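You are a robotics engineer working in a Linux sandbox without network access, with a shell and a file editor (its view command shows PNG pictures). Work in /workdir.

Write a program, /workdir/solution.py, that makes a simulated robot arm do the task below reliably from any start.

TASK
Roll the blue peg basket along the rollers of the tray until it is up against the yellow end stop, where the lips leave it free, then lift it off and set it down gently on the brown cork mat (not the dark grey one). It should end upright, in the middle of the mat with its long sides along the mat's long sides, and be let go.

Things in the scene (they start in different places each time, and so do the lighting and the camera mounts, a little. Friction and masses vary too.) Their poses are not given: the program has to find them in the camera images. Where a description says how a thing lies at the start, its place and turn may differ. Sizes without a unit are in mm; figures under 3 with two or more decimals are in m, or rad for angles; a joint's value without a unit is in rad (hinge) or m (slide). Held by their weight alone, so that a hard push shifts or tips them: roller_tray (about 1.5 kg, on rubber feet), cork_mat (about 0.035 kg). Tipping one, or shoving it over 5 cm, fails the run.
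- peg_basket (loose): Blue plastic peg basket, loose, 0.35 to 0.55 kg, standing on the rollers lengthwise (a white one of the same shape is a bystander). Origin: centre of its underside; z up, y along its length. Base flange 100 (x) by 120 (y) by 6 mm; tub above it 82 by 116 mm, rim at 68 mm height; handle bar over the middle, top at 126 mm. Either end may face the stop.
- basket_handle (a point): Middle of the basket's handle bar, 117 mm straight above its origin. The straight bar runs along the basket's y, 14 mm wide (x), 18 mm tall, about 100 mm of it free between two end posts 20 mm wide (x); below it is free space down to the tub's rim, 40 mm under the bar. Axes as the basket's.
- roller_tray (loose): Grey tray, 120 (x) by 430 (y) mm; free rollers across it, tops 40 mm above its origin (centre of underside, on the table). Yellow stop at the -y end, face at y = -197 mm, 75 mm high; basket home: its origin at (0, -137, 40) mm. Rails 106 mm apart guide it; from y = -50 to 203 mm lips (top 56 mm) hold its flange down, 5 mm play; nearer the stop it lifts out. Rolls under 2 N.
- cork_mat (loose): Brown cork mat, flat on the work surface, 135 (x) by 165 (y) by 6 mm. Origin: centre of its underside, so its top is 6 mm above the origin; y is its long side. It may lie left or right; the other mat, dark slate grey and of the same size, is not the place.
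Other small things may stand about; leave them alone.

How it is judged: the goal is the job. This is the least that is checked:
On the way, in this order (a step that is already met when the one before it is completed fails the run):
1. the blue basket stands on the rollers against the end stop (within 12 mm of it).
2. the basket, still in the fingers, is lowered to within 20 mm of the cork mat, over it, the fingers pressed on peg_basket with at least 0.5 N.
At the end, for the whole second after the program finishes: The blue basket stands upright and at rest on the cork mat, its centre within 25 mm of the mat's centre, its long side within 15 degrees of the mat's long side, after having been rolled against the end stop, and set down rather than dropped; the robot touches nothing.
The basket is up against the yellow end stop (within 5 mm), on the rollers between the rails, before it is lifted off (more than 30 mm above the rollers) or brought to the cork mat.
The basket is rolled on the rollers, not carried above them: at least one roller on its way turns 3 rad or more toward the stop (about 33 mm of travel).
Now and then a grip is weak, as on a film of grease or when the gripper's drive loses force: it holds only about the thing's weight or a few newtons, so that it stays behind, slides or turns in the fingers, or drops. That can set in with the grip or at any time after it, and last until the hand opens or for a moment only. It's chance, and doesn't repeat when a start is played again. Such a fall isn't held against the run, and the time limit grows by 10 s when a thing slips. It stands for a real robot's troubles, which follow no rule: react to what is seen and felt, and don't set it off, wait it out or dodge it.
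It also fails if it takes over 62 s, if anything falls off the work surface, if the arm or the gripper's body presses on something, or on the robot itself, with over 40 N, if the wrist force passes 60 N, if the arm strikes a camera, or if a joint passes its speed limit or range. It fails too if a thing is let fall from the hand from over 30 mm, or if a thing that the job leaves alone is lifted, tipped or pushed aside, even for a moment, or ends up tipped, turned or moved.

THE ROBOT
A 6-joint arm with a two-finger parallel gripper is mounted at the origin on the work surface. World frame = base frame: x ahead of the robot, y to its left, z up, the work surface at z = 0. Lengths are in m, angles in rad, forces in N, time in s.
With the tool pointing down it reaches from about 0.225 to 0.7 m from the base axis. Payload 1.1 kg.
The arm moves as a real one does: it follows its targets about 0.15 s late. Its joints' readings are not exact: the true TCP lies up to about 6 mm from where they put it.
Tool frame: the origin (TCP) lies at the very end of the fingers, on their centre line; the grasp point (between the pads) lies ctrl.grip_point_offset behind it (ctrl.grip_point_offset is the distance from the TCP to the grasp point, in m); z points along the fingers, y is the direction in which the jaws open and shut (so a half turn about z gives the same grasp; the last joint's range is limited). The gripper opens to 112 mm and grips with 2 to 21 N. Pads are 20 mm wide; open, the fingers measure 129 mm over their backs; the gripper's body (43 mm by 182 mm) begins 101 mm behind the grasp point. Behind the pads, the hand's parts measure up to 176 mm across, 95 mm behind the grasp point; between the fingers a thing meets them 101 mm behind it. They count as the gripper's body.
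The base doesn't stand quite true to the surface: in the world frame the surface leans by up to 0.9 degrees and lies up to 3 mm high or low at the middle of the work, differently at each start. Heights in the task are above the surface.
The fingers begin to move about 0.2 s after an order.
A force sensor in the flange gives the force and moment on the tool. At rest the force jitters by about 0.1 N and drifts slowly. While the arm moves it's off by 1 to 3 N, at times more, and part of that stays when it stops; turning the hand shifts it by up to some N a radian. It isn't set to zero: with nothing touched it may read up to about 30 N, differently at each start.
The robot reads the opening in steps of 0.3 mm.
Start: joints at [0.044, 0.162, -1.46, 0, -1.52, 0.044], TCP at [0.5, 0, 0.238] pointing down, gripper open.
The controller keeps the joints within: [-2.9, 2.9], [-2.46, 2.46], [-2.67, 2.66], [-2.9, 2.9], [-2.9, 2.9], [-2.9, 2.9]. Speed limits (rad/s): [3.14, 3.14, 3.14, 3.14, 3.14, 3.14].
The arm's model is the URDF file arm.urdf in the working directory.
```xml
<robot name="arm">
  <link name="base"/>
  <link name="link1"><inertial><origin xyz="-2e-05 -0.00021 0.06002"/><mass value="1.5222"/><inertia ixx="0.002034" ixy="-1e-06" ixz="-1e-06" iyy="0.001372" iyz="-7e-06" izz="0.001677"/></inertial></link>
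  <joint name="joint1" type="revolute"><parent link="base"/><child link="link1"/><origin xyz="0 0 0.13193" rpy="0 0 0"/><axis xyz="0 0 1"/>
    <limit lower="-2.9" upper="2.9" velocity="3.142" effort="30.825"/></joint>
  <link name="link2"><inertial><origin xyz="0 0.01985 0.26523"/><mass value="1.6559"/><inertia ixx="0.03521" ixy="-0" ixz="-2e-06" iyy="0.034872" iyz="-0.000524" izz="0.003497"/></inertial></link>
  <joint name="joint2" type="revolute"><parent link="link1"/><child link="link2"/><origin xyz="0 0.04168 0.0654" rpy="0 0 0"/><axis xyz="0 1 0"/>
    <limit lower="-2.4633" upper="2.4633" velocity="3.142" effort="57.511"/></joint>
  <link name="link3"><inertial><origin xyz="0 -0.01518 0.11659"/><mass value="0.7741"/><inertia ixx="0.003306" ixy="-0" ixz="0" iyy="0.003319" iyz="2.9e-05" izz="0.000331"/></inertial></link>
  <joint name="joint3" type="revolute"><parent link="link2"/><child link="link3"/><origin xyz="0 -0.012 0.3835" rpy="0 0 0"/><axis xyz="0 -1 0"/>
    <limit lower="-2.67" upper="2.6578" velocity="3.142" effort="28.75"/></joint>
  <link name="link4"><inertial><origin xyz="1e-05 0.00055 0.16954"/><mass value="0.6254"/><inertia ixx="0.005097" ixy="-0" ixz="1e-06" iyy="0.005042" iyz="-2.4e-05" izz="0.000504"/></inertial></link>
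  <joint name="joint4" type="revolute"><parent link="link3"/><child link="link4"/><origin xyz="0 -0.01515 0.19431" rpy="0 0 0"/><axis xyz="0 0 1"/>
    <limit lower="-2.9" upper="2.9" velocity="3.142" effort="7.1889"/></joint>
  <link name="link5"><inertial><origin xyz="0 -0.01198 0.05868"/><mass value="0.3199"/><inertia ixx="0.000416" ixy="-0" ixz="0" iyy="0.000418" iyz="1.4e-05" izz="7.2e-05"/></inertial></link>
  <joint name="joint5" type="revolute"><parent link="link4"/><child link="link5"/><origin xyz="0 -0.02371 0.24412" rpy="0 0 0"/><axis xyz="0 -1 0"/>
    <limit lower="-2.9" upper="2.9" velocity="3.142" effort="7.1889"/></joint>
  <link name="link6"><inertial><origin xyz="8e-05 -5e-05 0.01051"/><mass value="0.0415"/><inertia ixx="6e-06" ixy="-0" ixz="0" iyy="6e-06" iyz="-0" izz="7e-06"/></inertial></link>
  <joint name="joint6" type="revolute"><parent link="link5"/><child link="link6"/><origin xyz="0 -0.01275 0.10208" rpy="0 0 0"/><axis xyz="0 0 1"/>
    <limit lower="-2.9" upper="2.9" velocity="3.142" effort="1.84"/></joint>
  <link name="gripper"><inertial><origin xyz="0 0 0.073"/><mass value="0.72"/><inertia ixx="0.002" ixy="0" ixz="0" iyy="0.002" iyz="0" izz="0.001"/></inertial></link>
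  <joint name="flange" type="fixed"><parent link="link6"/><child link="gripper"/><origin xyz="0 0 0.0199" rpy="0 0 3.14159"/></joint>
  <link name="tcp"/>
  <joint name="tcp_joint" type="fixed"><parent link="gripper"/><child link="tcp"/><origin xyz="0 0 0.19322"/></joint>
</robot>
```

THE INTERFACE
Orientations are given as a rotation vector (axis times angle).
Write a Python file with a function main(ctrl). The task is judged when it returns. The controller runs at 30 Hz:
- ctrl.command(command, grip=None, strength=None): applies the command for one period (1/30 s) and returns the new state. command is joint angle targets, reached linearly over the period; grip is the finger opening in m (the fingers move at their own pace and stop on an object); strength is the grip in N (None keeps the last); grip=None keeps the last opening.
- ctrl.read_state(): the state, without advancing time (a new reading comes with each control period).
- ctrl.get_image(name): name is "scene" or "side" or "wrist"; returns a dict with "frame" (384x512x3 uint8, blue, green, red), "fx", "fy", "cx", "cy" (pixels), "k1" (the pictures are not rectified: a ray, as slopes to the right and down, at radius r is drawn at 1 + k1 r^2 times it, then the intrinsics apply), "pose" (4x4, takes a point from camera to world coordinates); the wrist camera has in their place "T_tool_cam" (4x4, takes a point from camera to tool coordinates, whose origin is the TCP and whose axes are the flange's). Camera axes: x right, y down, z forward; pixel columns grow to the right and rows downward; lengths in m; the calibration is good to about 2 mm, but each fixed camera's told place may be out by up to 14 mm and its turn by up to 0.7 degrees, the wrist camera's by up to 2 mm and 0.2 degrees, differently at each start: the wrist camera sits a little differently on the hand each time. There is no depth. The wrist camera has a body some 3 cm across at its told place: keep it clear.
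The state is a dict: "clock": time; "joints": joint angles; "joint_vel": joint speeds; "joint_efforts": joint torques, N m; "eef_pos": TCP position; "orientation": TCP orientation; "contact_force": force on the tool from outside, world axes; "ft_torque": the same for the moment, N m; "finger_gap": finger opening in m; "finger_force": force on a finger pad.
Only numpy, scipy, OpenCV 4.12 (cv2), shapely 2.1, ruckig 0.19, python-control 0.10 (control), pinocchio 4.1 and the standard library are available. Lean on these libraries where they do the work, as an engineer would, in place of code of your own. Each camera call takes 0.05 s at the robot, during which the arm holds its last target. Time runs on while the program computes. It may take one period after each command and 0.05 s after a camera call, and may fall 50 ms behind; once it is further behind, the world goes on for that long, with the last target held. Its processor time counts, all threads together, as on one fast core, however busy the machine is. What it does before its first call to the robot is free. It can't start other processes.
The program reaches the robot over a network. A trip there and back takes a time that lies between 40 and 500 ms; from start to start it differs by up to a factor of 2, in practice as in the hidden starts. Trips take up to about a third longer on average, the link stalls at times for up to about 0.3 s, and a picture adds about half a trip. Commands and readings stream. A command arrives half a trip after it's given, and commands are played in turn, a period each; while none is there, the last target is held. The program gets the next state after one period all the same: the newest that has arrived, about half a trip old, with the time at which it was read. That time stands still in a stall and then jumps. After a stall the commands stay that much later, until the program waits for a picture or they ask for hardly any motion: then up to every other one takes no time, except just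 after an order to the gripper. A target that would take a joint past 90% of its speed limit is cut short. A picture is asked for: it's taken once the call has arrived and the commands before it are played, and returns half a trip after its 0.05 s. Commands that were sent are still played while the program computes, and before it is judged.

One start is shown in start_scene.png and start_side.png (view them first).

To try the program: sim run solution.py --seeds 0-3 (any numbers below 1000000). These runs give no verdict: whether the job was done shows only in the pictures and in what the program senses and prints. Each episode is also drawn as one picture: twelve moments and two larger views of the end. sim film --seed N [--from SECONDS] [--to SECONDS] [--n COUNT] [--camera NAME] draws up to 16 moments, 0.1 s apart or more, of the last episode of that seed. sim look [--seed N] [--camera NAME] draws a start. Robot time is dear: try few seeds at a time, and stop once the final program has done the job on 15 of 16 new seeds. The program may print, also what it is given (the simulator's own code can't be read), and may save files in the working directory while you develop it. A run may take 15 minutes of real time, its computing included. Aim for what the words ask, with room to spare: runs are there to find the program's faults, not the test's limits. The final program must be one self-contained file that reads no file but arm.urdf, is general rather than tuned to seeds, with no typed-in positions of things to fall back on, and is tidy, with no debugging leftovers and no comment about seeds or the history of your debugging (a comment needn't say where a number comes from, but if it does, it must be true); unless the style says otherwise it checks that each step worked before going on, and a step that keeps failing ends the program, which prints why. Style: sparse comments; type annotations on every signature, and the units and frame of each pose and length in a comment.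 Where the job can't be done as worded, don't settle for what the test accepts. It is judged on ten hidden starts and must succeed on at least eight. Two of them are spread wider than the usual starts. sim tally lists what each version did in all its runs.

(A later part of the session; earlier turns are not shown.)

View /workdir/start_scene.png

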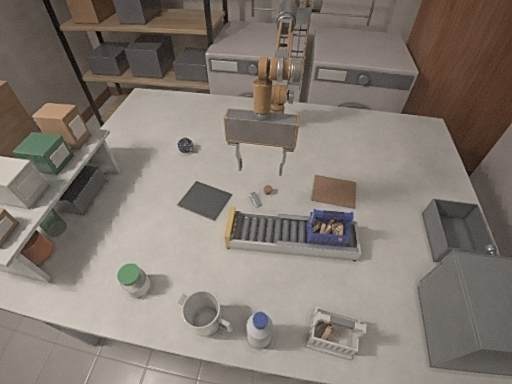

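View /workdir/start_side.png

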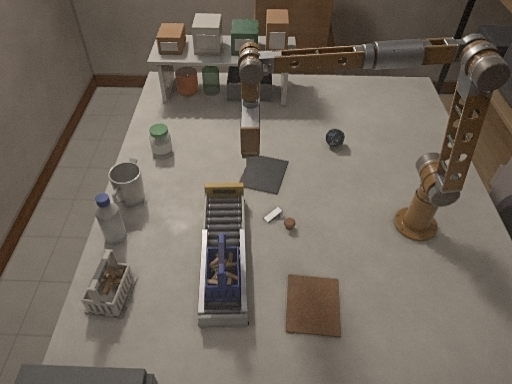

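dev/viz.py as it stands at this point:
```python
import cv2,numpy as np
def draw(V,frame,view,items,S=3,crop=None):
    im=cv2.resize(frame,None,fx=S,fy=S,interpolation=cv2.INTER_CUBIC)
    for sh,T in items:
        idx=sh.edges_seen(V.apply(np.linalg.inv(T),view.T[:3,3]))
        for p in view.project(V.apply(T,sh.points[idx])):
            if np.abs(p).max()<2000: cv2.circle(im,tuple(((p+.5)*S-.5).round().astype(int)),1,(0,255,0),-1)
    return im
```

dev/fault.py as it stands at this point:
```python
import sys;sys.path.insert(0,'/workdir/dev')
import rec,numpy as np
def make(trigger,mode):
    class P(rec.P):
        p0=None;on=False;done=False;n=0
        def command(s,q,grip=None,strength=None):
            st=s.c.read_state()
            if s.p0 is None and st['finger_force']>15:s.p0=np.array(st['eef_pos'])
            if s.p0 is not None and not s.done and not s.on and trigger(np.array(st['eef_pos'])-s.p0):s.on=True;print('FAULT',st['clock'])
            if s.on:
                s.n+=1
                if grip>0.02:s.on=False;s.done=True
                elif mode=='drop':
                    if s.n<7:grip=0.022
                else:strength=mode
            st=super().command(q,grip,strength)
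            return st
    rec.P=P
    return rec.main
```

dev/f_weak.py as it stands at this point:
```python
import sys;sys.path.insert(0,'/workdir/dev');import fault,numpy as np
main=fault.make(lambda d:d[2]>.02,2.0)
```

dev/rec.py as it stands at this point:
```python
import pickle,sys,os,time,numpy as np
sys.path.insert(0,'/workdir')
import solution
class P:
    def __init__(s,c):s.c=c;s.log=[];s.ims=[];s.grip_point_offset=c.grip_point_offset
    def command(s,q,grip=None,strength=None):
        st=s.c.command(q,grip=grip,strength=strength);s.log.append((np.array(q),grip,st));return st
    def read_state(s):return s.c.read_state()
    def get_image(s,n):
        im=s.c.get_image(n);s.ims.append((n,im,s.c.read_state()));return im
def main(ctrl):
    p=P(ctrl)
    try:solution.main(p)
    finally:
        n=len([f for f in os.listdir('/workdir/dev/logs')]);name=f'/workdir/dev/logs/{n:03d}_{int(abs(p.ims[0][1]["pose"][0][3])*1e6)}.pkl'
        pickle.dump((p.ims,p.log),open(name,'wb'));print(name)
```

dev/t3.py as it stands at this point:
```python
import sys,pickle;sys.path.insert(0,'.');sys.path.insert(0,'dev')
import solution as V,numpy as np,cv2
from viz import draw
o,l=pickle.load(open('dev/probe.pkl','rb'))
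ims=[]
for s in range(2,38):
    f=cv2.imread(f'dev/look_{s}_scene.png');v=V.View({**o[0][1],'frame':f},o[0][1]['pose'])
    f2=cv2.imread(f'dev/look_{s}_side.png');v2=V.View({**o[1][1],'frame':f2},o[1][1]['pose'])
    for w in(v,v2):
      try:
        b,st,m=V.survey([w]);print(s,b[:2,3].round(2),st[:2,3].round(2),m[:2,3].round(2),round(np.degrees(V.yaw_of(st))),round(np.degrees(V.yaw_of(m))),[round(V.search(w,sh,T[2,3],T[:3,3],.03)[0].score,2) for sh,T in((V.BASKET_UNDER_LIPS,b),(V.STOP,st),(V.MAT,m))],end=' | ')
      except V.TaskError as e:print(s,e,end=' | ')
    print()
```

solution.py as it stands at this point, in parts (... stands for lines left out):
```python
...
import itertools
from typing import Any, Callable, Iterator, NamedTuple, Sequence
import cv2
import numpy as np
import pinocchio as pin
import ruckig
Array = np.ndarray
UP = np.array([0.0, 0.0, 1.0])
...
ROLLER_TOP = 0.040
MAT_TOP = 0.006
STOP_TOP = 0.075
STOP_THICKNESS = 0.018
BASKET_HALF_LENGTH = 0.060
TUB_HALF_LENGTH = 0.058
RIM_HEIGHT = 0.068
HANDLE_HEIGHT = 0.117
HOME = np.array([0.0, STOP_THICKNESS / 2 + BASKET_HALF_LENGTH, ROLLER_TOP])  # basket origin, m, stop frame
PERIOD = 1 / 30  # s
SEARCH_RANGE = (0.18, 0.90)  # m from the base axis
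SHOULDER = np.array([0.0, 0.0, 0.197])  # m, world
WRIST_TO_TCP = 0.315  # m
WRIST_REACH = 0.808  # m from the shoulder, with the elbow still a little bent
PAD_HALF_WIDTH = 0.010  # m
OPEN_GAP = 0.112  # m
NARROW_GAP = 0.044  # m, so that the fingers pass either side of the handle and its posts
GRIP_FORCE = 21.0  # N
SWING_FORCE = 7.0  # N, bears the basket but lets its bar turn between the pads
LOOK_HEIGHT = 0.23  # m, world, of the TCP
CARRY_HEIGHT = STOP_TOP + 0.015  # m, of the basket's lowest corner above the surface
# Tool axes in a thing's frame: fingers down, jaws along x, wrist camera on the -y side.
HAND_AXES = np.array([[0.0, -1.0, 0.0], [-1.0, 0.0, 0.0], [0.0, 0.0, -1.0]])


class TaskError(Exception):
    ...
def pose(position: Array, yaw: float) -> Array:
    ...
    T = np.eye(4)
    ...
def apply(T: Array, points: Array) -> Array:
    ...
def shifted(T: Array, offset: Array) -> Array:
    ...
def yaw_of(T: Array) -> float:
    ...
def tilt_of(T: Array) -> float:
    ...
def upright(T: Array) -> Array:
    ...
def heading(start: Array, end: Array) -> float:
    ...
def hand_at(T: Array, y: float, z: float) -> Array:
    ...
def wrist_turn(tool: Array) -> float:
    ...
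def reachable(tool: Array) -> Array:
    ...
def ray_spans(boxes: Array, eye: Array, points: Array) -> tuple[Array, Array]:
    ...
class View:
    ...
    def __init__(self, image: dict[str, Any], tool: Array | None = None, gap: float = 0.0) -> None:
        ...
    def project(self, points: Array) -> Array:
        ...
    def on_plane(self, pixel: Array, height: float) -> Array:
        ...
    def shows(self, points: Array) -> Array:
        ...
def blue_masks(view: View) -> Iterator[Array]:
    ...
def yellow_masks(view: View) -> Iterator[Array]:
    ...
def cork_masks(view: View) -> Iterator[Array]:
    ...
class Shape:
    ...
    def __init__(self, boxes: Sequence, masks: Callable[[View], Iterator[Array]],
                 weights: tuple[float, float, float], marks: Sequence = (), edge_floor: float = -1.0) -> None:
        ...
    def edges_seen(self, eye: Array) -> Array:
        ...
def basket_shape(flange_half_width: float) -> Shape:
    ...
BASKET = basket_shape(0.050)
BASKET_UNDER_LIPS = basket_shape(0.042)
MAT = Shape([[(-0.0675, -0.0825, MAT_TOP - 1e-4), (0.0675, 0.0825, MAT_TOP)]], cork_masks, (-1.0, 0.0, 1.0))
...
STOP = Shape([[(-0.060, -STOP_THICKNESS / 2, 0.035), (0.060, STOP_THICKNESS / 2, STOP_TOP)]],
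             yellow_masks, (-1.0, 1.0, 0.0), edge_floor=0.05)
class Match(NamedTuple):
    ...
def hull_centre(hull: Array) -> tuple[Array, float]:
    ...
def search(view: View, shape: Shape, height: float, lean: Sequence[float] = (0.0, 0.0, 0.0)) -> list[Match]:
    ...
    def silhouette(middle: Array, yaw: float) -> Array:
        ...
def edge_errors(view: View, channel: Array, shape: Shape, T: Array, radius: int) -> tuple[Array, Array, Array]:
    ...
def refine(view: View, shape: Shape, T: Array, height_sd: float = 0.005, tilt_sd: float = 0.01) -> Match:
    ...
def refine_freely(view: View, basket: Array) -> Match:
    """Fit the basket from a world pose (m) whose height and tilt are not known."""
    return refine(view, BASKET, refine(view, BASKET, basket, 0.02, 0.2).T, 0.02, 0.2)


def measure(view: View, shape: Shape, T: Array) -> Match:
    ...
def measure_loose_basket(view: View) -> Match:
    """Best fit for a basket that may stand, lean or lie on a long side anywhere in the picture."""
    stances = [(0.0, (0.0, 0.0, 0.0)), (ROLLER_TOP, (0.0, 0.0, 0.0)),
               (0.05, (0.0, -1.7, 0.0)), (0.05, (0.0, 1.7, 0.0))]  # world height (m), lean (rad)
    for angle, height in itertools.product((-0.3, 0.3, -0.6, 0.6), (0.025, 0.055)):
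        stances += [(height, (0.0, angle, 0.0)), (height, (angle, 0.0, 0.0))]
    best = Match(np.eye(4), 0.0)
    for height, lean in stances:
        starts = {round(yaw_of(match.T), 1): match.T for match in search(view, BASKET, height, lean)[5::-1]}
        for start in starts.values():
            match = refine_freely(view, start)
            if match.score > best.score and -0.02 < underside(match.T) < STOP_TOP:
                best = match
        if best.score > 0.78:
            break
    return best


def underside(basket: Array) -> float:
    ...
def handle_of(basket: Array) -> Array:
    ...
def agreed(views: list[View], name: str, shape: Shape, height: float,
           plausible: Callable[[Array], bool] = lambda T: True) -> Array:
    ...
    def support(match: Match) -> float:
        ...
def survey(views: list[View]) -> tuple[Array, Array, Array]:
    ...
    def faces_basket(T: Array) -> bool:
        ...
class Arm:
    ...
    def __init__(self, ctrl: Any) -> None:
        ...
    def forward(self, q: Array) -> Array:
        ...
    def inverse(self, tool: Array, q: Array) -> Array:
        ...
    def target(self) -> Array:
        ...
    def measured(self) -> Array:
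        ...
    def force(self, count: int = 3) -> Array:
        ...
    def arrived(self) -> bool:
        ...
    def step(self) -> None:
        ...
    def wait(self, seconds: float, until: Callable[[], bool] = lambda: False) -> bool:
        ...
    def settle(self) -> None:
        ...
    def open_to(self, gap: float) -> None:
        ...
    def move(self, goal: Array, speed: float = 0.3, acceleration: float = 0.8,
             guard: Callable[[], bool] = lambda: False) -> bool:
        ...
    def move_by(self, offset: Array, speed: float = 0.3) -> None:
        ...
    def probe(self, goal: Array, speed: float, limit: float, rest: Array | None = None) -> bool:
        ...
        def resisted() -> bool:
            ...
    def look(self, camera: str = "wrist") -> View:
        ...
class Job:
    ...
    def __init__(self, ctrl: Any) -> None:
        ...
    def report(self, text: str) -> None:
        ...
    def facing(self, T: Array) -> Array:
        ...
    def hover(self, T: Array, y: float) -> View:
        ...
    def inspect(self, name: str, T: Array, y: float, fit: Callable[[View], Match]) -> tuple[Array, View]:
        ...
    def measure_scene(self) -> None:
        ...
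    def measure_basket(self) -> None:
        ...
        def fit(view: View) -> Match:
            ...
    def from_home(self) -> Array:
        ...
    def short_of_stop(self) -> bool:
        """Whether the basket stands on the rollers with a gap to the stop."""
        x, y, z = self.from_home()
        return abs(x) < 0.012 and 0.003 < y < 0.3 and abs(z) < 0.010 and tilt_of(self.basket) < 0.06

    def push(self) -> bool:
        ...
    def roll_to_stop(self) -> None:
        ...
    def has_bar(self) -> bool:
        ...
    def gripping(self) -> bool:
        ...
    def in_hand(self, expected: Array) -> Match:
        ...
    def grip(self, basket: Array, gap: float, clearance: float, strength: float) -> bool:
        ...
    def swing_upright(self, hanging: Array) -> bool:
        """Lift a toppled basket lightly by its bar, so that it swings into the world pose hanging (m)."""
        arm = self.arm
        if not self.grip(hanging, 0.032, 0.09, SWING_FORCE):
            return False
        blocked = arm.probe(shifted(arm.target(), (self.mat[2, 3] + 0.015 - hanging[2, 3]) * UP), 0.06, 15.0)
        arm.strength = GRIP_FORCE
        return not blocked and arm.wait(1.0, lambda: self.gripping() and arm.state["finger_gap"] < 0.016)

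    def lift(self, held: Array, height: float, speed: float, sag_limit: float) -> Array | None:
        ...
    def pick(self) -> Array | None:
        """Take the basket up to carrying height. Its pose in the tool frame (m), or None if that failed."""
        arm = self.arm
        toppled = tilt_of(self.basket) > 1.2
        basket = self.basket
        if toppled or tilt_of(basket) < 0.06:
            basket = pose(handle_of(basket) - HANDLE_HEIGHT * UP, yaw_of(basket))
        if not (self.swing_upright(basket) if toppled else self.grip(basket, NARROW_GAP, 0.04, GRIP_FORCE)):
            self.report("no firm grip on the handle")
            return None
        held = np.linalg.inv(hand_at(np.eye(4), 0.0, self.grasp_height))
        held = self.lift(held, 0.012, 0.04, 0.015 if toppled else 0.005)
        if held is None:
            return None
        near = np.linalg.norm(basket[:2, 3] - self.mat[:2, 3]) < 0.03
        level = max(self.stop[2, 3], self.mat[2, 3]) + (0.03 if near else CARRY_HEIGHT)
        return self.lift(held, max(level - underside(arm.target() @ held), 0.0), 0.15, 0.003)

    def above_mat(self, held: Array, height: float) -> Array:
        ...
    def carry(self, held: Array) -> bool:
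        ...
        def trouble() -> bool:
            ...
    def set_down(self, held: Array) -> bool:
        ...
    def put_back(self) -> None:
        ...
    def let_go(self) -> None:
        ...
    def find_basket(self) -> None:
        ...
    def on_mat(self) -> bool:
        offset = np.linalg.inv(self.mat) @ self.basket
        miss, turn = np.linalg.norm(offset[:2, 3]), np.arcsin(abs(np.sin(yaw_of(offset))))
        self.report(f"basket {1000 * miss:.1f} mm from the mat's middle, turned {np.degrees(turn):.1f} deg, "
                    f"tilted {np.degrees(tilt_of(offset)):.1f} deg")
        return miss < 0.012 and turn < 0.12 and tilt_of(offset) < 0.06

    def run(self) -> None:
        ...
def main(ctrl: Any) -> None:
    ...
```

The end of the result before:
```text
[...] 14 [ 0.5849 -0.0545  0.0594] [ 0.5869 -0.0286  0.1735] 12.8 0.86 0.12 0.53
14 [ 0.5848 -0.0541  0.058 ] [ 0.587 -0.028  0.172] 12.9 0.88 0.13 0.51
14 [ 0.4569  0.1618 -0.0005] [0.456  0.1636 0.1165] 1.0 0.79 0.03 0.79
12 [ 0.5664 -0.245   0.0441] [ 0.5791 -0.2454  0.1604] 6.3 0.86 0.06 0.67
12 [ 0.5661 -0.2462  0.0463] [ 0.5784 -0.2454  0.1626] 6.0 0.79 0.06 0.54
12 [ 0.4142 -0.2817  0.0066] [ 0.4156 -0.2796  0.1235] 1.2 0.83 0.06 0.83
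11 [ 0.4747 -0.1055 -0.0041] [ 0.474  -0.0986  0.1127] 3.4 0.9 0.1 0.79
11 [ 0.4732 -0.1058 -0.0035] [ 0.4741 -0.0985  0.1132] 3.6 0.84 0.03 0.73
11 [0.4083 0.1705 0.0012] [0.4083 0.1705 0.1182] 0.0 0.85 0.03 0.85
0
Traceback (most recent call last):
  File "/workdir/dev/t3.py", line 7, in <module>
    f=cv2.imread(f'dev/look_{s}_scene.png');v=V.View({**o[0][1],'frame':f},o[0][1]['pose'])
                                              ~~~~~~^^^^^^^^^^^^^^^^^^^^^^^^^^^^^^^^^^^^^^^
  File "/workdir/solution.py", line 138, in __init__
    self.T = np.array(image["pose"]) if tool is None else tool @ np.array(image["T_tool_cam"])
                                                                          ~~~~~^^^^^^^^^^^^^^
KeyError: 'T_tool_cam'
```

```bash
cd /workdir; sed -i "s/,o\[0\]\[1\]\['pose'\])/)/; s/,o\[1\]\[1\]\['pose'\])/)/; s/,\[round(V.search.*\],end=/,end=/" dev/t3.py
cat > dev/t8.py <<'E'
import sys,pickle,glob,time;sys.path.insert(0,'.');sys.path.insert(0,'dev')
import solution as V,numpy as np,cv2,pinocchio as pin
from viz import draw
np.set_printoptions(precision=4,suppress=True,linewidth=200)
out=[];o2=[];o3=[]
ims,log=pickle.load(open(glob.glob(f'dev/logs/013_*')[0],'rb'));T0=None
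for n,i,s in ims[7:]:
    if n!='wrist' or s['finger_gap']<.1:continue
    T=np.eye(4);T[:3,:3]=pin.exp3(np.array(s['orientation']));T[:3,3]=s['eef_pos'];v=V.View(i,T,s['finger_gap'])
    if T0 is None:T0=V.measure_loose_basket(v).T
    m=V.refine_freely(v,T0);print(m.T[:3,3],m.score,[(x.T[:3,3],round(x.score,2),round(V.yaw_of(x.T),2)) for x in V.search(v,V.BASKET,.05,(0,-1.7,0))])
    out.append(draw(V,i['frame'],v,[(V.BASKET,m.T)],2)[100:600,300:800])
    o2.append(cv2.resize(np.dstack(list(V.blue_masks(v))),None,fx=2,fy=2)[100:600,300:800])
cv2.imwrite('dev/a.png',np.vstack([np.hstack(out),np.hstack(o2)]))
E
python3 dev/t8.py;python3 dev/t3.py
```

View /workdir/dev/a.png

```text
[ 0.5585 -0.2358  0.0478] 0.9107142857142857 [(array([ 0.5588, -0.2378,  0.05  ]), 0.96, -0.0), (array([ 0.5584, -0.2379,  0.05  ]), 0.95, -0.0), (array([ 0.5181, -0.2882,  0.05  ]), 0.91, -1.4), (array([ 0.5184, -0.2881,  0.05  ]), 0.9, -1.4), (array([ 0.5569, -0.2408,  0.05  ]), 0.64, -0.17), (array([ 0.5453, -0.1855,  0.05  ]), 0.6, 0.87), (array([ 0.535 , -0.2732,  0.05  ]), 0.6, -1.05), (array([ 0.5088, -0.2849,  0.05  ]), 0.6, -1.57)]
[ 0.5557 -0.2347  0.0369] 0.6434426229508197 [(array([ 0.5576, -0.2382,  0.05  ]), 0.96, -0.0), (array([ 0.5565, -0.2378,  0.05  ]), 0.95, -0.0), (array([ 0.5122, -0.2876,  0.05  ]), 0.92, -1.4), (array([ 0.5113, -0.2873,  0.05  ]), 0.89, -1.4), (array([ 0.558 , -0.2373,  0.05  ]), 0.87, -0.0), (array([ 0.5039, -0.2886,  0.05  ]), 0.83, -1.57)]
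[ 0.5562 -0.2344  0.0313] 0.6623376623376623 [(array([ 0.5574, -0.2387,  0.05  ]), 0.96, -0.0), (array([ 0.5567, -0.2387,  0.05  ]), 0.96, -0.0), (array([ 0.5123, -0.2925,  0.05  ]), 0.9, -1.4), (array([ 0.5117, -0.2925,  0.05  ]), 0.89, -1.4), (array([ 0.5577, -0.239 ,  0.05  ]), 0.88, -0.0), (array([ 0.5031, -0.2947,  0.05  ]), 0.84, -1.57)]
[ 0.5524 -0.2237  0.018 ] 0.7522522522522522 [(array([ 0.5574, -0.2374,  0.05  ]), 0.96, -0.0), (array([ 0.5554, -0.2366,  0.05  ]), 0.92, -0.0), (array([ 0.5122, -0.2853,  0.05  ]), 0.91, -1.4), (array([ 0.5104, -0.2844,  0.05  ]), 0.89, -1.4), (array([ 0.5574, -0.2348,  0.05  ]), 0.81, -0.0), (array([ 0.5121, -0.2827,  0.05  ]), 0.8, -1.4)]
2 [ 0.58 -0.02] [ 0.55 -0.31] [ 0.38 -0.23] -6 -10 | 2 the cameras do not show the stop | 
3 [0.63 0.11] [ 0.64 -0.16] [ 0.48 -0.15] 2 0 | 3 [0.63 0.11] [ 0.64 -0.17] [ 0.47 -0.15] 1 0 | 
4 [0.7  0.11] [ 0.68 -0.15] [0.47 0.1 ] -2 0 | 4 [0.68 0.14] [ 0.67 -0.14] [0.43 0.13] -2 0 | 
5 [0.56 0.19] [ 0.54 -0.08] [ 0.49 -0.26] -4 -10 | 5 [0.53 0.2 ] [ 0.52 -0.07] [ 0.45 -0.26] -2 -10 | 
6 [ 0.66 -0.07] [ 0.66 -0.36] [ 0.47 -0.09] 0 10 | 6 [ 0.64 -0.04] [ 0.64 -0.35] [ 0.45 -0.06] -1 10 | 
7 [0.68 0.17] [ 0.67 -0.16] [0.43 0.2 ] -2 0 | 7 [0.67 0.13] [ 0.66 -0.22] [0.42 0.15] -1 0 | 
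8 [0.66 0.06] [ 0.69 -0.2 ] [ 0.49 -0.15] 8 0 | 8 [0.61 0.05] [ 0.64 -0.24] [ 0.43 -0.18] 6 0 | 
9 [0.68 0.02] [ 0.71 -0.31] [ 0.51 -0.13] 4 -10 | 9 [0.65 0.01] [ 0.68 -0.34] [ 0.47 -0.15] 4 -10 | 
10 [0.63 0.02] [ 0.6  -0.23] [0.37 0.23] -6 0 | 10 [0.61 0.02] [ 0.6  -0.23] [0.37 0.23] -4 0 | 
11 [0.6  0.22] [ 0.58 -0.1 ] [0.39 0.24] -4 0 | 11 [0.57 0.21] [ 0.55 -0.15] [0.35 0.21] -3 0 | 
12 [0.72 0.09] [ 0.68 -0.15] [0.57 0.23] -8 0 | 12 [0.68 0.05] [ 0.66 -0.21] [0.51 0.19] -4 0 | 
13 [0.65 0.09] [ 0.65 -0.23] [0.48 0.05] -1 10 | 13 [0.62 0.09] [ 0.6  -0.25] [0.43 0.05] -3 0 | 
14 [0.69 0.1 ] [ 0.72 -0.19] [0.52 0.09] 5 -10 | 14 [0.68 0.11] [ 0.71 -0.19] [0.5  0.11] 6 -10 | 
15 [0.63 0.14] [ 0.6  -0.11] [0.45 0.09] -6 10 | 15 [0.6  0.13] [ 0.57 -0.12] [0.41 0.09] -7 0 | 
16 [ 0.63 -0.09] [ 0.64 -0.31] [0.52 0.21] 1 10 | 16 [ 0.64 -0.11] [ 0.65 -0.37] [0.49 0.2 ] 3 10 | 
17 [0.64 0.04] [ 0.65 -0.22] [0.45 0.15] 2 0 | 17 [0.61 0.03] [ 0.61 -0.27] [0.4  0.15] -1 0 | 
18 [0.57 0.  ] [ 0.54 -0.3 ] [0.58 0.26] -7 0 | 18 the cameras do not show the stop | 
19 [0.58 0.03] [ 0.56 -0.27] [0.39 0.21] -4 0 | 19 the cameras do not show the stop | 
20 [ 0.6 -0.1] [ 0.62 -0.33] [ 0.41 -0.18] 5 0 | 20 [ 0.61 -0.14] [ 0.63 -0.41] [ 0.41 -0.23] 4 0 | 
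21 [0.7  0.01] [ 0.7  -0.32] [ 0.51 -0.24] -1 10 | 21 [0.68 0.02] [ 0.66 -0.33] [ 0.47 -0.23] -4 0 | 
22 [0.66 0.02] [ 0.66 -0.3 ] [0.52 0.28] 1 -10 | 22 [0.63 0.  ] [ 0.66 -0.36] [0.47 0.26] 4 -10 | 
23 [0.68 0.03] [ 0.64 -0.29] [0.48 0.15] -7 0 | 23 [ 0.65 -0.02] [ 0.64 -0.39] [0.42 0.09] -2 0 | 
24 [0.61 0.02] [ 0.61 -0.27] [ 0.41 -0.24] 0 0 | 24 [ 0.59 -0.02] [ 0.59 -0.33] [ 0.39 -0.31] 1 0 | 
25 [ 0.59 -0.01] [ 0.57 -0.25] [ 0.4  -0.24] -6 10 | 25 [ 0.54 -0.04] [ 0.53 -0.32] [ 0.35 -0.32] -2 10 | 
26 [ 0.71 -0.  ] [ 0.73 -0.29] [0.52 0.17] 4 0 | 26 [ 0.67 -0.03] [ 0.68 -0.33] [0.47 0.14] 3 0 | 
27 [ 0.61 -0.01] [ 0.59 -0.31] [0.53 0.27] -4 -10 | 27 the cameras do not show the stop | 
28 [0.6  0.12] [ 0.58 -0.14] [0.43 0.22] -5 0 | 28 [0.57 0.11] [ 0.53 -0.17] [0.39 0.21] -7 0 | 
29 [ 0.59 -0.05] [ 0.58 -0.26] [0.57 0.27] -2 0 | 29 [ 0.55 -0.09] [ 0.56 -0.35] [0.51 0.25] 2 0 | 
30 [0.65 0.07] [ 0.66 -0.25] [ 0.43 -0.2 ] 3 0 | 30 [0.59 0.06] [ 0.61 -0.28] [ 0.36 -0.23] 3 0 | 
31 [ 0.62 -0.  ] [ 0.64 -0.23] [0.43 0.13] 5 10 | 31 [ 0.59 -0.01] [ 0.6  -0.26] [0.4  0.14] 0 10 | 
32 [0.59 0.16] [ 0.59 -0.16] [ 0.41 -0.27] 1 0 | 32 [0.61 0.16] [ 0.6  -0.19] [ 0.41 -0.31] -1 0 | 
33 [ 0.71 -0.04] [ 0.69 -0.3 ] [0.46 0.09] -4 -10 | 33 [ 0.72 -0.1 ] [ 0.71 -0.41] [0.44 0.04] -2 -10 | 
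34 [0.64 0.22] [ 0.65 -0.09] [ 0.49 -0.27] 2 0 | 34 the cameras do not show the cork mat | 
35 [ 0.58 -0.  ] [ 0.61 -0.22] [ 0.43 -0.28] 9 0 | 35 [0.54 0.01] [ 0.57 -0.22] [ 0.38 -0.28] 5 -10 | 
36 [0.67 0.1 ] [ 0.67 -0.18] [0.47 0.14] 0 0 | 36 [0.63 0.1 ] [ 0.63 -0.2 ] [0.41 0.14] 0 0 | 
37 [ 0.74 -0.04] [ 0.75 -0.31] [ 0.46 -0.25] 3 0 | 37 [ 0.73 -0.05] [ 0.75 -0.34] [ 0.42 -0.28] 5 0 |
```

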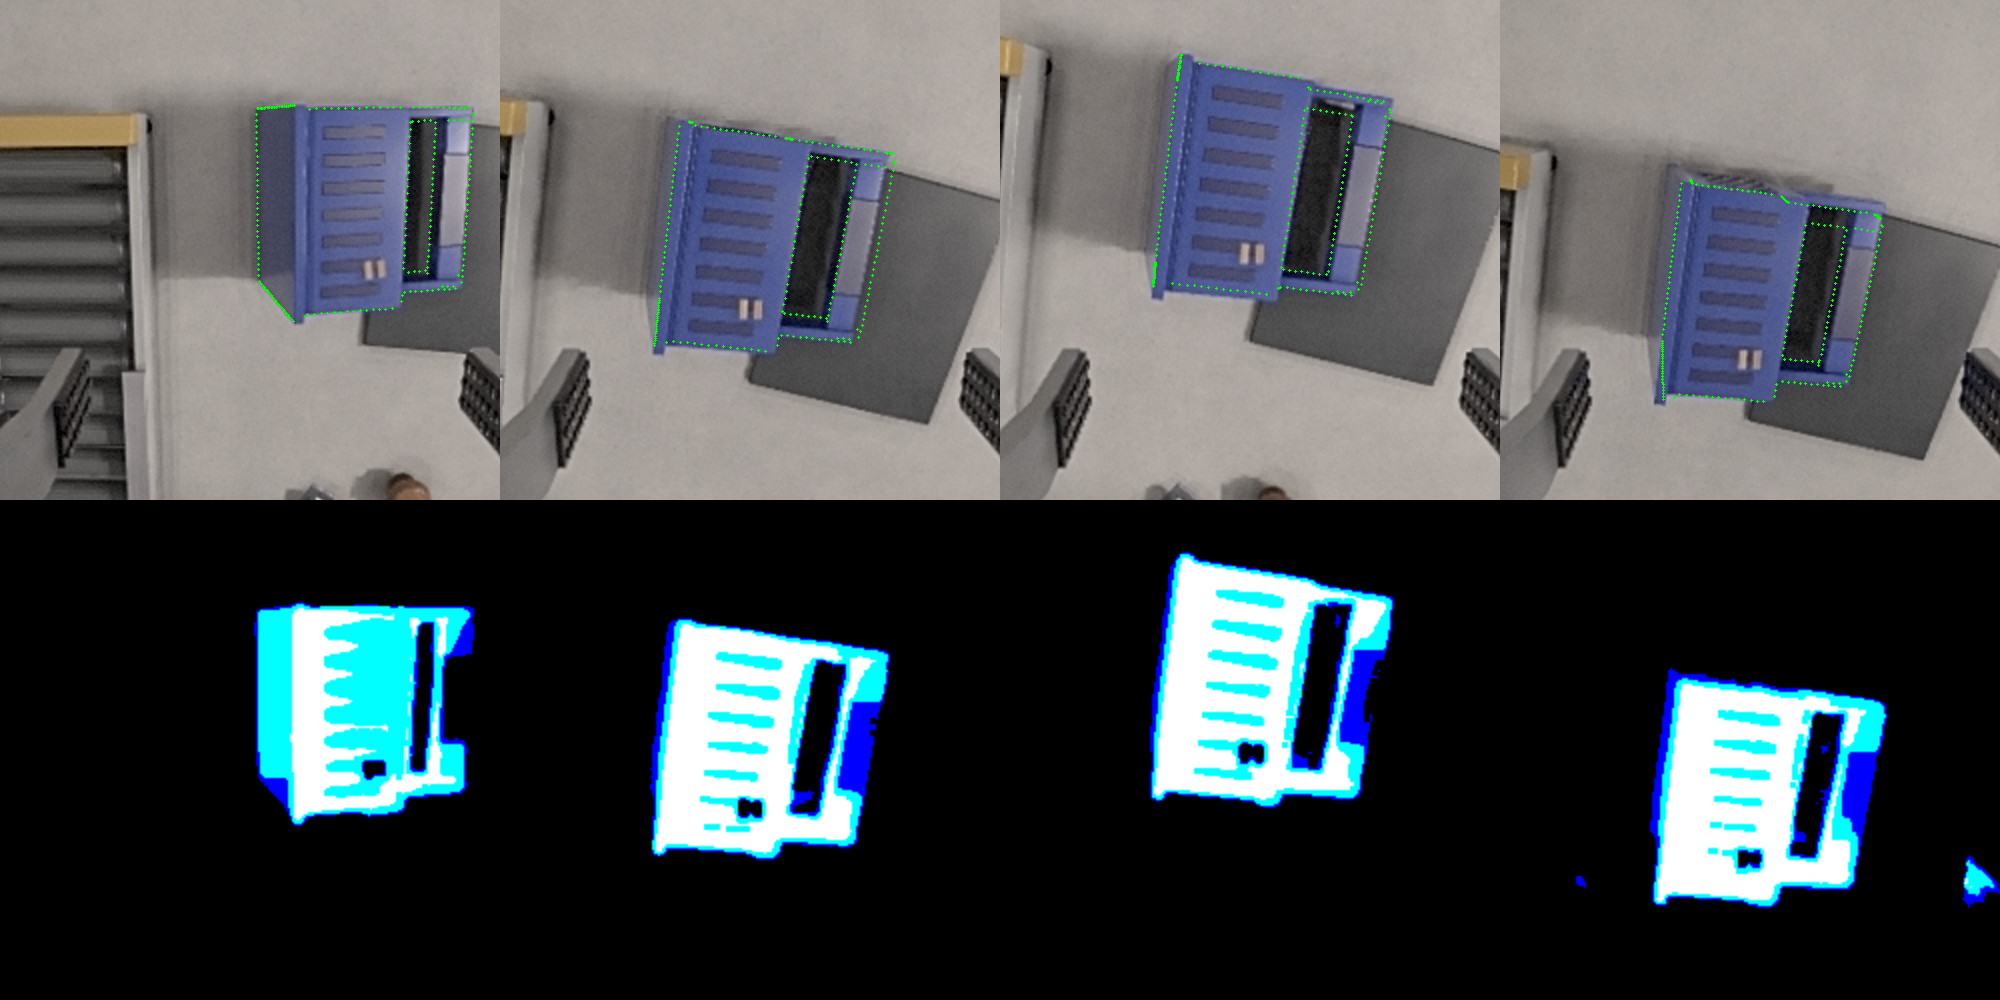

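```bash
cd /workdir; cat >> dev/t8.py <<'E'
for n,i,s in ims[7:]:
    if n!='wrist' or s['finger_gap']<.1:continue
    T=np.eye(4);T[:3,:3]=pin.exp3(np.array(s['orientation']));T[:3,3]=s['eef_pos'];v=V.View(i,T,s['finger_gap'])
    for sg in(-1,1):
      for st in V.search(v,V.BASKET,.05,(0,sg*1.7,0))[:3:2]:
        for sd in((.005,.01),(.001,.003)):
            m=V.refine(v,V.BASKET,st.T,*sd);print(sg,round(st.score,2),V.handle_of(m.T),round(m.score,2),end=' | ')
        print()
    print()
E
python3 dev/t8.py | tail -n +5
```

```text
-1 0.96 [ 0.4427 -0.2408  0.0328] 0.91 | -1 0.96 [ 0.443  -0.2409  0.0343] 0.89 | 
-1 0.91 [ 0.5064 -0.1746  0.0308] 0.48 | -1 0.91 [ 0.5071 -0.1749  0.0345] 0.47 | 
1 0.88 [ 0.5109 -0.2913  0.0261] 0.28 | 1 0.88 [ 0.5024 -0.2927  0.0349] 0.2 | 
1 0.87 [ 0.5109 -0.2913  0.0262] 0.28 | 1 0.87 [ 0.5024 -0.2927  0.0349] 0.2 | 

-1 0.96 [ 0.4435 -0.2401  0.0319] 0.82 | -1 0.96 [ 0.4438 -0.2404  0.0341] 0.81 | 
-1 0.92 [ 0.4941 -0.1731  0.0345] 0.52 | -1 0.92 [ 0.4939 -0.1731  0.0348] 0.51 | 
1 0.89 [ 0.501  -0.2865  0.0133] 0.43 | 1 0.89 [ 0.5006 -0.2938  0.0352] 0.25 | 
1 0.86 [ 0.501  -0.2865  0.0139] 0.43 | 1 0.86 [ 0.5006 -0.2937  0.0352] 0.26 | 

-1 0.96 [ 0.4427 -0.2413  0.0314] 0.71 | -1 0.96 [ 0.4432 -0.2415  0.0341] 0.68 | 
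-1 0.9 [ 0.4952 -0.18    0.0393] 0.46 | -1 0.9 [ 0.4957 -0.1801  0.0352] 0.42 | 
1 0.9 [ 0.5014 -0.2934  0.0265] 0.43 | 1 0.9 [ 0.501  -0.2958  0.0347] 0.34 | 
1 0.87 [ 0.5463 -0.2401  0.0337] 0.41 | 1 0.87 [ 0.5595 -0.241   0.0348] 0.36 | 

-1 0.96 [ 0.4403 -0.2357  0.0219] 0.6 | -1 0.96 [ 0.4438 -0.241   0.0343] 0.77 | 
-1 0.91 [ 0.4938 -0.1651  0.0265] 0.51 | -1 0.91 [ 0.4939 -0.171   0.035 ] 0.45 | 
1 0.88 [ 0.5002 -0.2897  0.0232] 0.39 | 1 0.88 [ 0.4994 -0.2923  0.0351] 0.31 | 
1 0.85 [ 0.5003 -0.2897  0.0233] 0.39 | 1 0.85 [ 0.4993 -0.2919  0.0351] 0.36 |
```

```bash
cd /workdir; python3 - <<'E'
s=open('solution.py').read()
def rep(a,b):
    global s
    assert s.count(a)==1,(s.count(a),a)
    s=s.replace(a,b)
rep('''    """Fit the basket from a world pose (m) whose height and tilt are not known."""
''','''    """Fit the basket from a world pose (m) whose height and tilt are in doubt."""
    if tilt_of(basket) > TOPPLED:
        # Seen from the side it shows too few edges to tell its tilt, so it is taken to lie flat.
        return refine(view, BASKET, basket, 0.002, 0.003)
''')
rep("best.score > 0.78","best.score > 0.75")
rep("tilt_of(self.basket) > 1.2","tilt_of(self.basket) > TOPPLED")
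rep("HOME = np","LEVEL, TOPPLED = 0.06, 1.2  # rad of tilt, below which the basket stands and above which it lies\nHOME = np")
rep("tilt_of(self.basket) < 0.06","tilt_of(self.basket) < LEVEL");rep("tilt_of(basket) < 0.06","tilt_of(basket) < LEVEL");rep("tilt_of(offset) < 0.06","tilt_of(offset) < LEVEL")
open('solution.py','w').write(s)
E
python3 dev/t7.py | head -4
echo "import sys;sys.path.insert(0,'/workdir/dev');import fault,numpy as np
main=fault.make(lambda d:np.hypot(*d[:2])>.008 and d[2]>.045,'drop')" > dev/f_edge3.py
sim run dev/f_edge3.py --seeds 114 & sim run dev/f_weak.py --seeds 113 & wait
```

```text
13 [ 0.5588 -0.2359  0.0487] [ 0.4429 -0.2408  0.0336] 97.4 0.9 0.2 0.23
13 [ 0.5595 -0.2354  0.0482] [ 0.4436 -0.2403  0.0331] 97.5 0.8 0.22 0.36
13 [ 0.5588 -0.2366  0.0479] [ 0.4429 -0.2414  0.0328] 97.4 0.7 1.4 0.32
13 [ 0.5596 -0.2359  0.0484] [ 0.4437 -0.2405  0.0333] 97.4 0.75 1.39 0.16
seed 114: ran (46.76 s, 0.12 s of it while the program computed)
  peaks (forces smoothed over 0.04 s; joint_speed as a share of its limit): {'wrist_N': 6.12, 'joint_speed': 0.58}
  printed:
      3.0 s: mat at [445. 118.  -9.] mm, tilted 0 deg
      5.7 s: stop at [ 641. -279.   -3.] mm, tilted 0 deg
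      8.1 s: basket at [629.  19.  35.] mm, tilted 0 deg
     20.1 s: basket at [ 639. -210.   37.] mm, tilted 0 deg
     20.1 s: stop felt, gap 0.3 mm
    FAULT 25.9333
     26.8 s: the basket slipped from the fingers
     31.4 s: basket at [ 499. -233.    2.] mm, tilted 1 deg
     45.3 s: basket at [447. 116.  -1.] mm, tilted 1 deg
     45.3 s: basket 1.5 mm from the mat's middle, turned 0.3 deg, tilted 0.7 deg
     45.3 s: done
    /workdir/dev/logs/015_1060675.pkl
seed 114 drawn, picture: /workdir/pics/film_17_114.png
1 run
seed 113: ran (47.28 s, 0.15 s of it while the program computed)
  peaks (forces smoothed over 0.04 s; joint_speed as a share of its limit): {'wrist_N': 6.61, 'joint_speed': 0.64}
  printed:
      3.0 s: mat at [467. 190.  -2.] mm, tilted 0 deg
      6.4 s: stop at [ 703. -280.   -2.] mm, tilted 0 deg
      8.5 s: basket at [697.  55.  39.] mm, tilted 0 deg
     20.7 s: basket at [ 701. -210.   36.] mm, tilted 1 deg
     20.7 s: stop felt, gap 0.9 mm
    FAULT 25.375
     25.5 s: the grip has gone weak
     30.4 s: basket at [ 699. -240.   57.] mm, tilted 26 deg
     45.8 s: basket at [467. 189.   6.] mm, tilted 0 deg
     45.8 s: basket 1.0 mm from the mat's middle, turned 0.4 deg, tilted 0.4 deg
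     45.8 s: done
    /workdir/dev/logs/016_1073419.pkl
seed 113 drawn, picture: /workdir/pics/film_18_113.png
1 run
```

```bash
cd /workdir; sim film --seed 113 --from 25.2 --to 28.5 --n 12 --camera wrist; cat > dev/f_topple.py <<'E'
import sys;sys.path.insert(0,'/workdir/dev')
import rec,numpy as np
class P(rec.P):
    p0=None;done=False
    def command(s,q,grip=None,strength=None):
        st=super().command(q,grip,strength)
        if s.p0 is None and st['finger_force']>15:s.p0=np.array(st['eef_pos'])
        if s.p0 is not None and not s.done and np.hypot(*(st['eef_pos']-s.p0)[:2])>.02:
            s.done=True
            for i in range(35):st=super().command(q,0.024 if 15<i<24 else 0,strength)
            print('FAULT',st['clock'],st['eef_pos']-s.p0)
        return st
rec.P=P;main=rec.main
E
sim run dev/f_topple.py --seeds 114
```

View /workdir/pics/part_3_113.png

```text
picture: /workdir/pics/part_3_113.png
seed 114: ran (59.31 s, 0.25 s of it while the program computed)
  peaks (forces smoothed over 0.04 s; joint_speed as a share of its limit): {'wrist_N': 7.92, 'joint_speed': 0.58}
  printed:
      3.1 s: mat at [445. 118.  -9.] mm, tilted 0 deg
      5.8 s: stop at [ 642. -279.   -2.] mm, tilted 0 deg
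      8.1 s: basket at [629.  18.  35.] mm, tilted 0 deg
     20.2 s: basket at [ 639. -210.   37.] mm, tilted 0 deg
     20.2 s: stop felt, gap 0.2 mm
    FAULT 27.2 [-0.09012691 -0.00378403  0.05322141]
     27.4 s: the basket slipped from the fingers
     32.0 s: basket at [ 485. -229.   51.] mm, tilted 98 deg
     38.8 s: no firm grip on the handle
     43.6 s: basket at [ 381. -245.   -2.] mm, tilted 5 deg
     57.9 s: basket at [447. 117.  -1.] mm, tilted 1 deg
     57.9 s: basket 1.4 mm from the mat's middle, turned 0.2 deg, tilted 0.8 deg
     57.9 s: done
    /workdir/dev/logs/017_1060675.pkl
seed 114 drawn, picture: /workdir/pics/film_19_114.png
1 run
```

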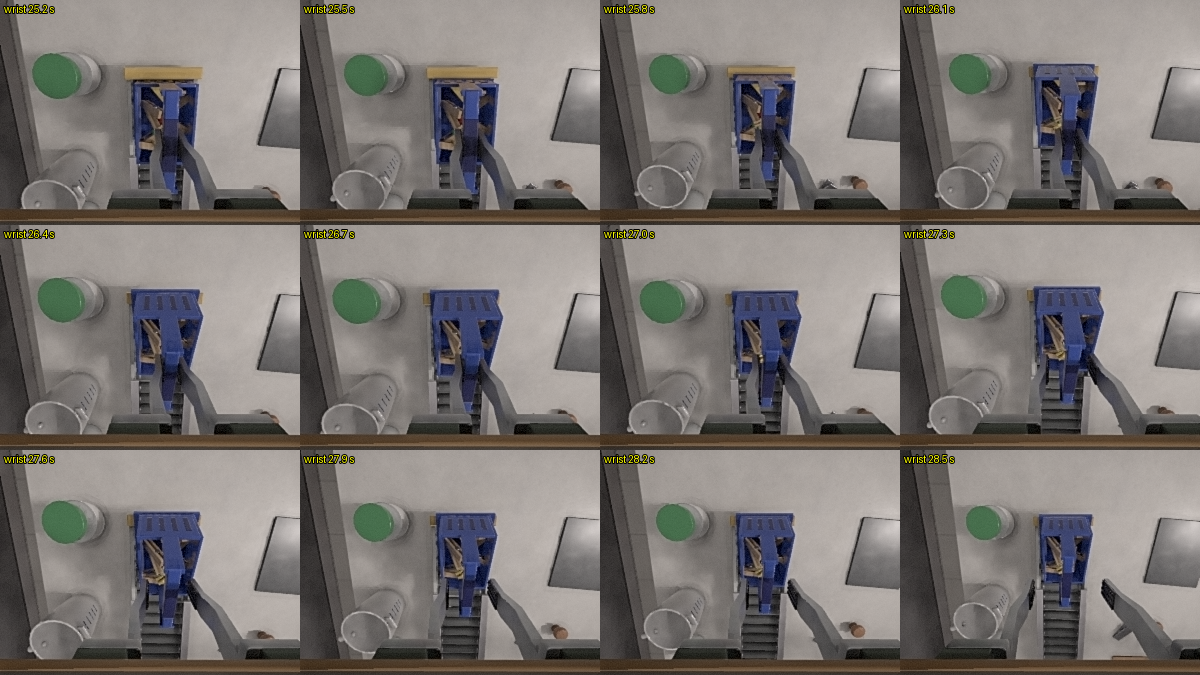

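```bash
cd /workdir; sim film --seed 114 --from 34 --to 40 --n 16 --camera side; python3 dev/plot.py 17 32 44
```

View /workdir/pics/part_4_114.png

View /workdir/dev/a.png

```text
picture: /workdir/pics/part_4_114.png
```

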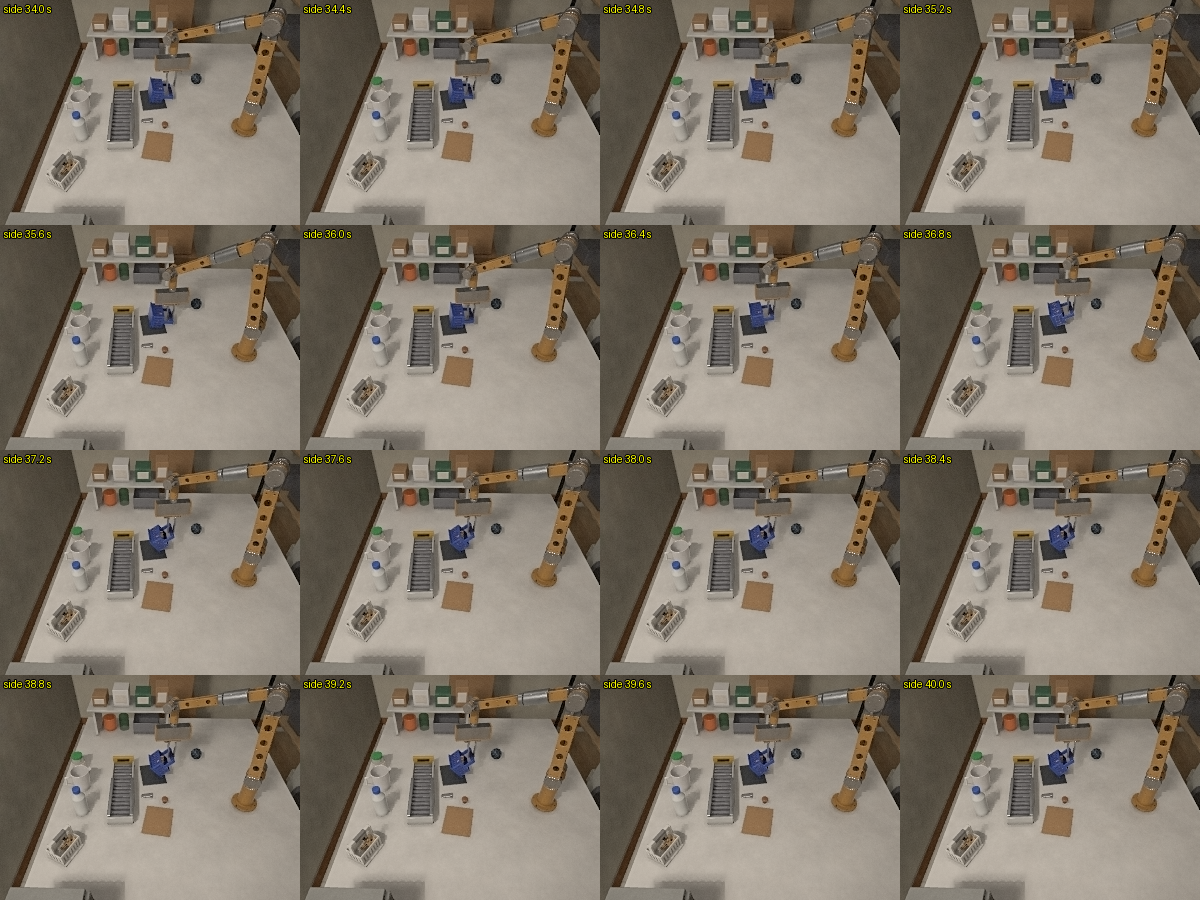

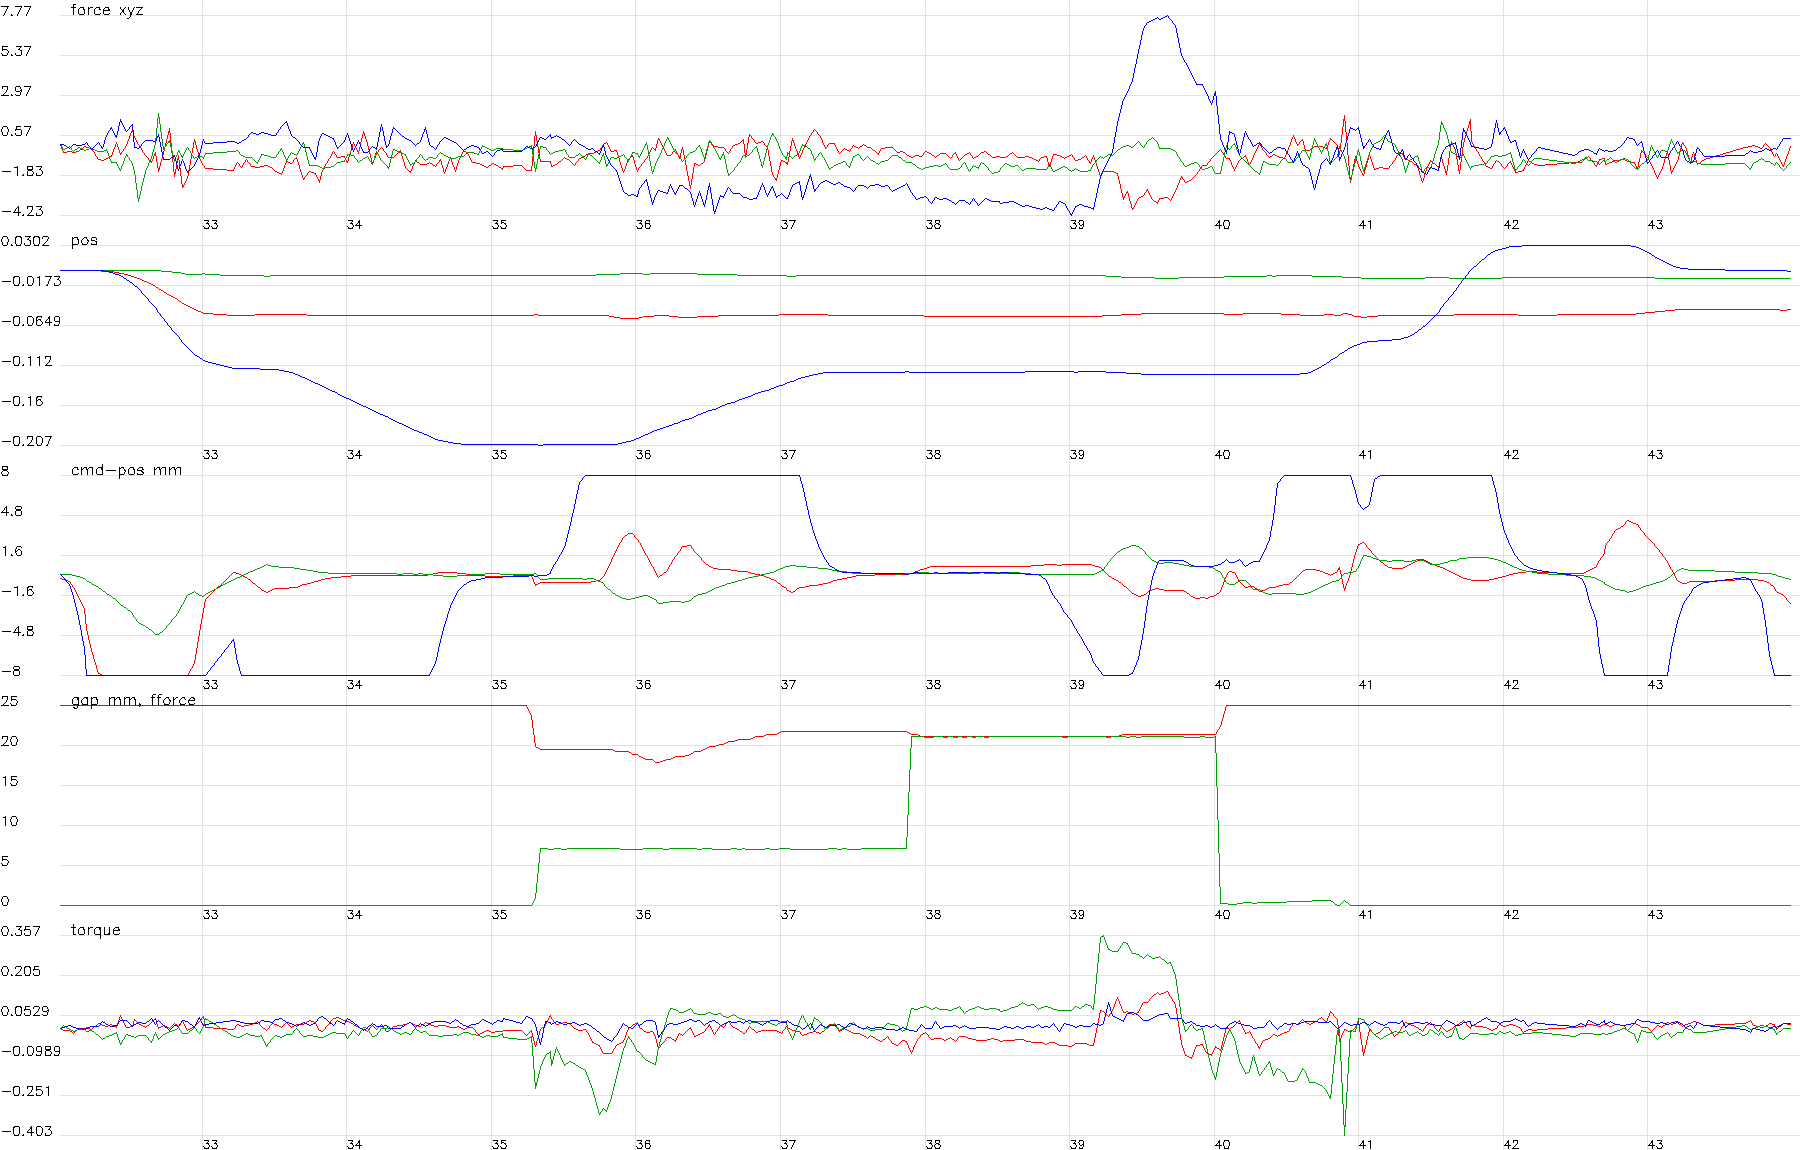

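```bash
cd /workdir; sed -i 's/self.mat\[2, 3\] + 0.015 - hanging\[2, 3\]/self.mat[2, 3] + 0.04 - hanging[2, 3]/; s/SWING_FORCE = 7.0/SWING_FORCE = 6.0/' solution.py; sim run dev/f_topple.py --seeds 114-115
```

```text
seed 114: ran (56.3 s, 0.2 s of it while the program computed)
  peaks (forces smoothed over 0.04 s; joint_speed as a share of its limit): {'wrist_N': 6.82, 'joint_speed': 0.58}
  printed:
      3.1 s: mat at [445. 118.  -9.] mm, tilted 0 deg
      5.8 s: stop at [ 642. -279.   -2.] mm, tilted 0 deg
      8.1 s: basket at [629.  18.  35.] mm, tilted 0 deg
     20.2 s: basket at [ 639. -210.   37.] mm, tilted 0 deg
     20.2 s: stop felt, gap 0.2 mm
     24.2 s: the basket does not come along
     29.6 s: basket at [ 639. -209.   37.] mm, tilted 1 deg
    FAULT 36.7667 [-0.09731846 -0.0023181   0.05306101]
     37.0 s: the basket slipped from the fingers
     40.7 s: basket at [ 513. -220.    2.] mm, tilted 0 deg
     54.9 s: basket at [447. 118.  -1.] mm, tilted 1 deg
     54.9 s: basket 1.4 mm from the mat's middle, turned 0.1 deg, tilted 0.8 deg
     54.9 s: done
    /workdir/dev/logs/019_1060675.pkl
seed 115: ran (49.96 s, 2.23 s of it while the program computed)
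  peaks (forces smoothed over 0.04 s; joint_speed as a share of its limit): {'wrist_N': 6.52, 'joint_speed': 0.46}
  printed:
      2.8 s: mat at [480. -96.  -8.] mm, tilted 0 deg
      5.1 s: stop at [ 701. -127.   -4.] mm, tilted 0 deg
      7.4 s: basket at [683. 111.  33.] mm, tilted 1 deg
     18.8 s: basket at [695. -57.  32.] mm, tilted 0 deg
     18.8 s: stop felt, gap 0.7 mm
    FAULT 26.35 [-0.08620797 -0.01524079  0.05431269]
     26.5 s: the basket slipped from the fingers
     31.9 s: basket at [564. -90.  48.] mm, tilted 97 deg
     48.5 s: basket at [481. -95.  -6.] mm, tilted 0 deg
     48.5 s: basket 1.1 mm from the mat's middle, turned 0.3 deg, tilted 0.4 deg
     48.5 s: done
    /workdir/dev/logs/018_1079954.pkl
seed 114 drawn, picture: /workdir/pics/film_21_114.png
seed 115 drawn, picture: /workdir/pics/film_21_115.png
2 run
```

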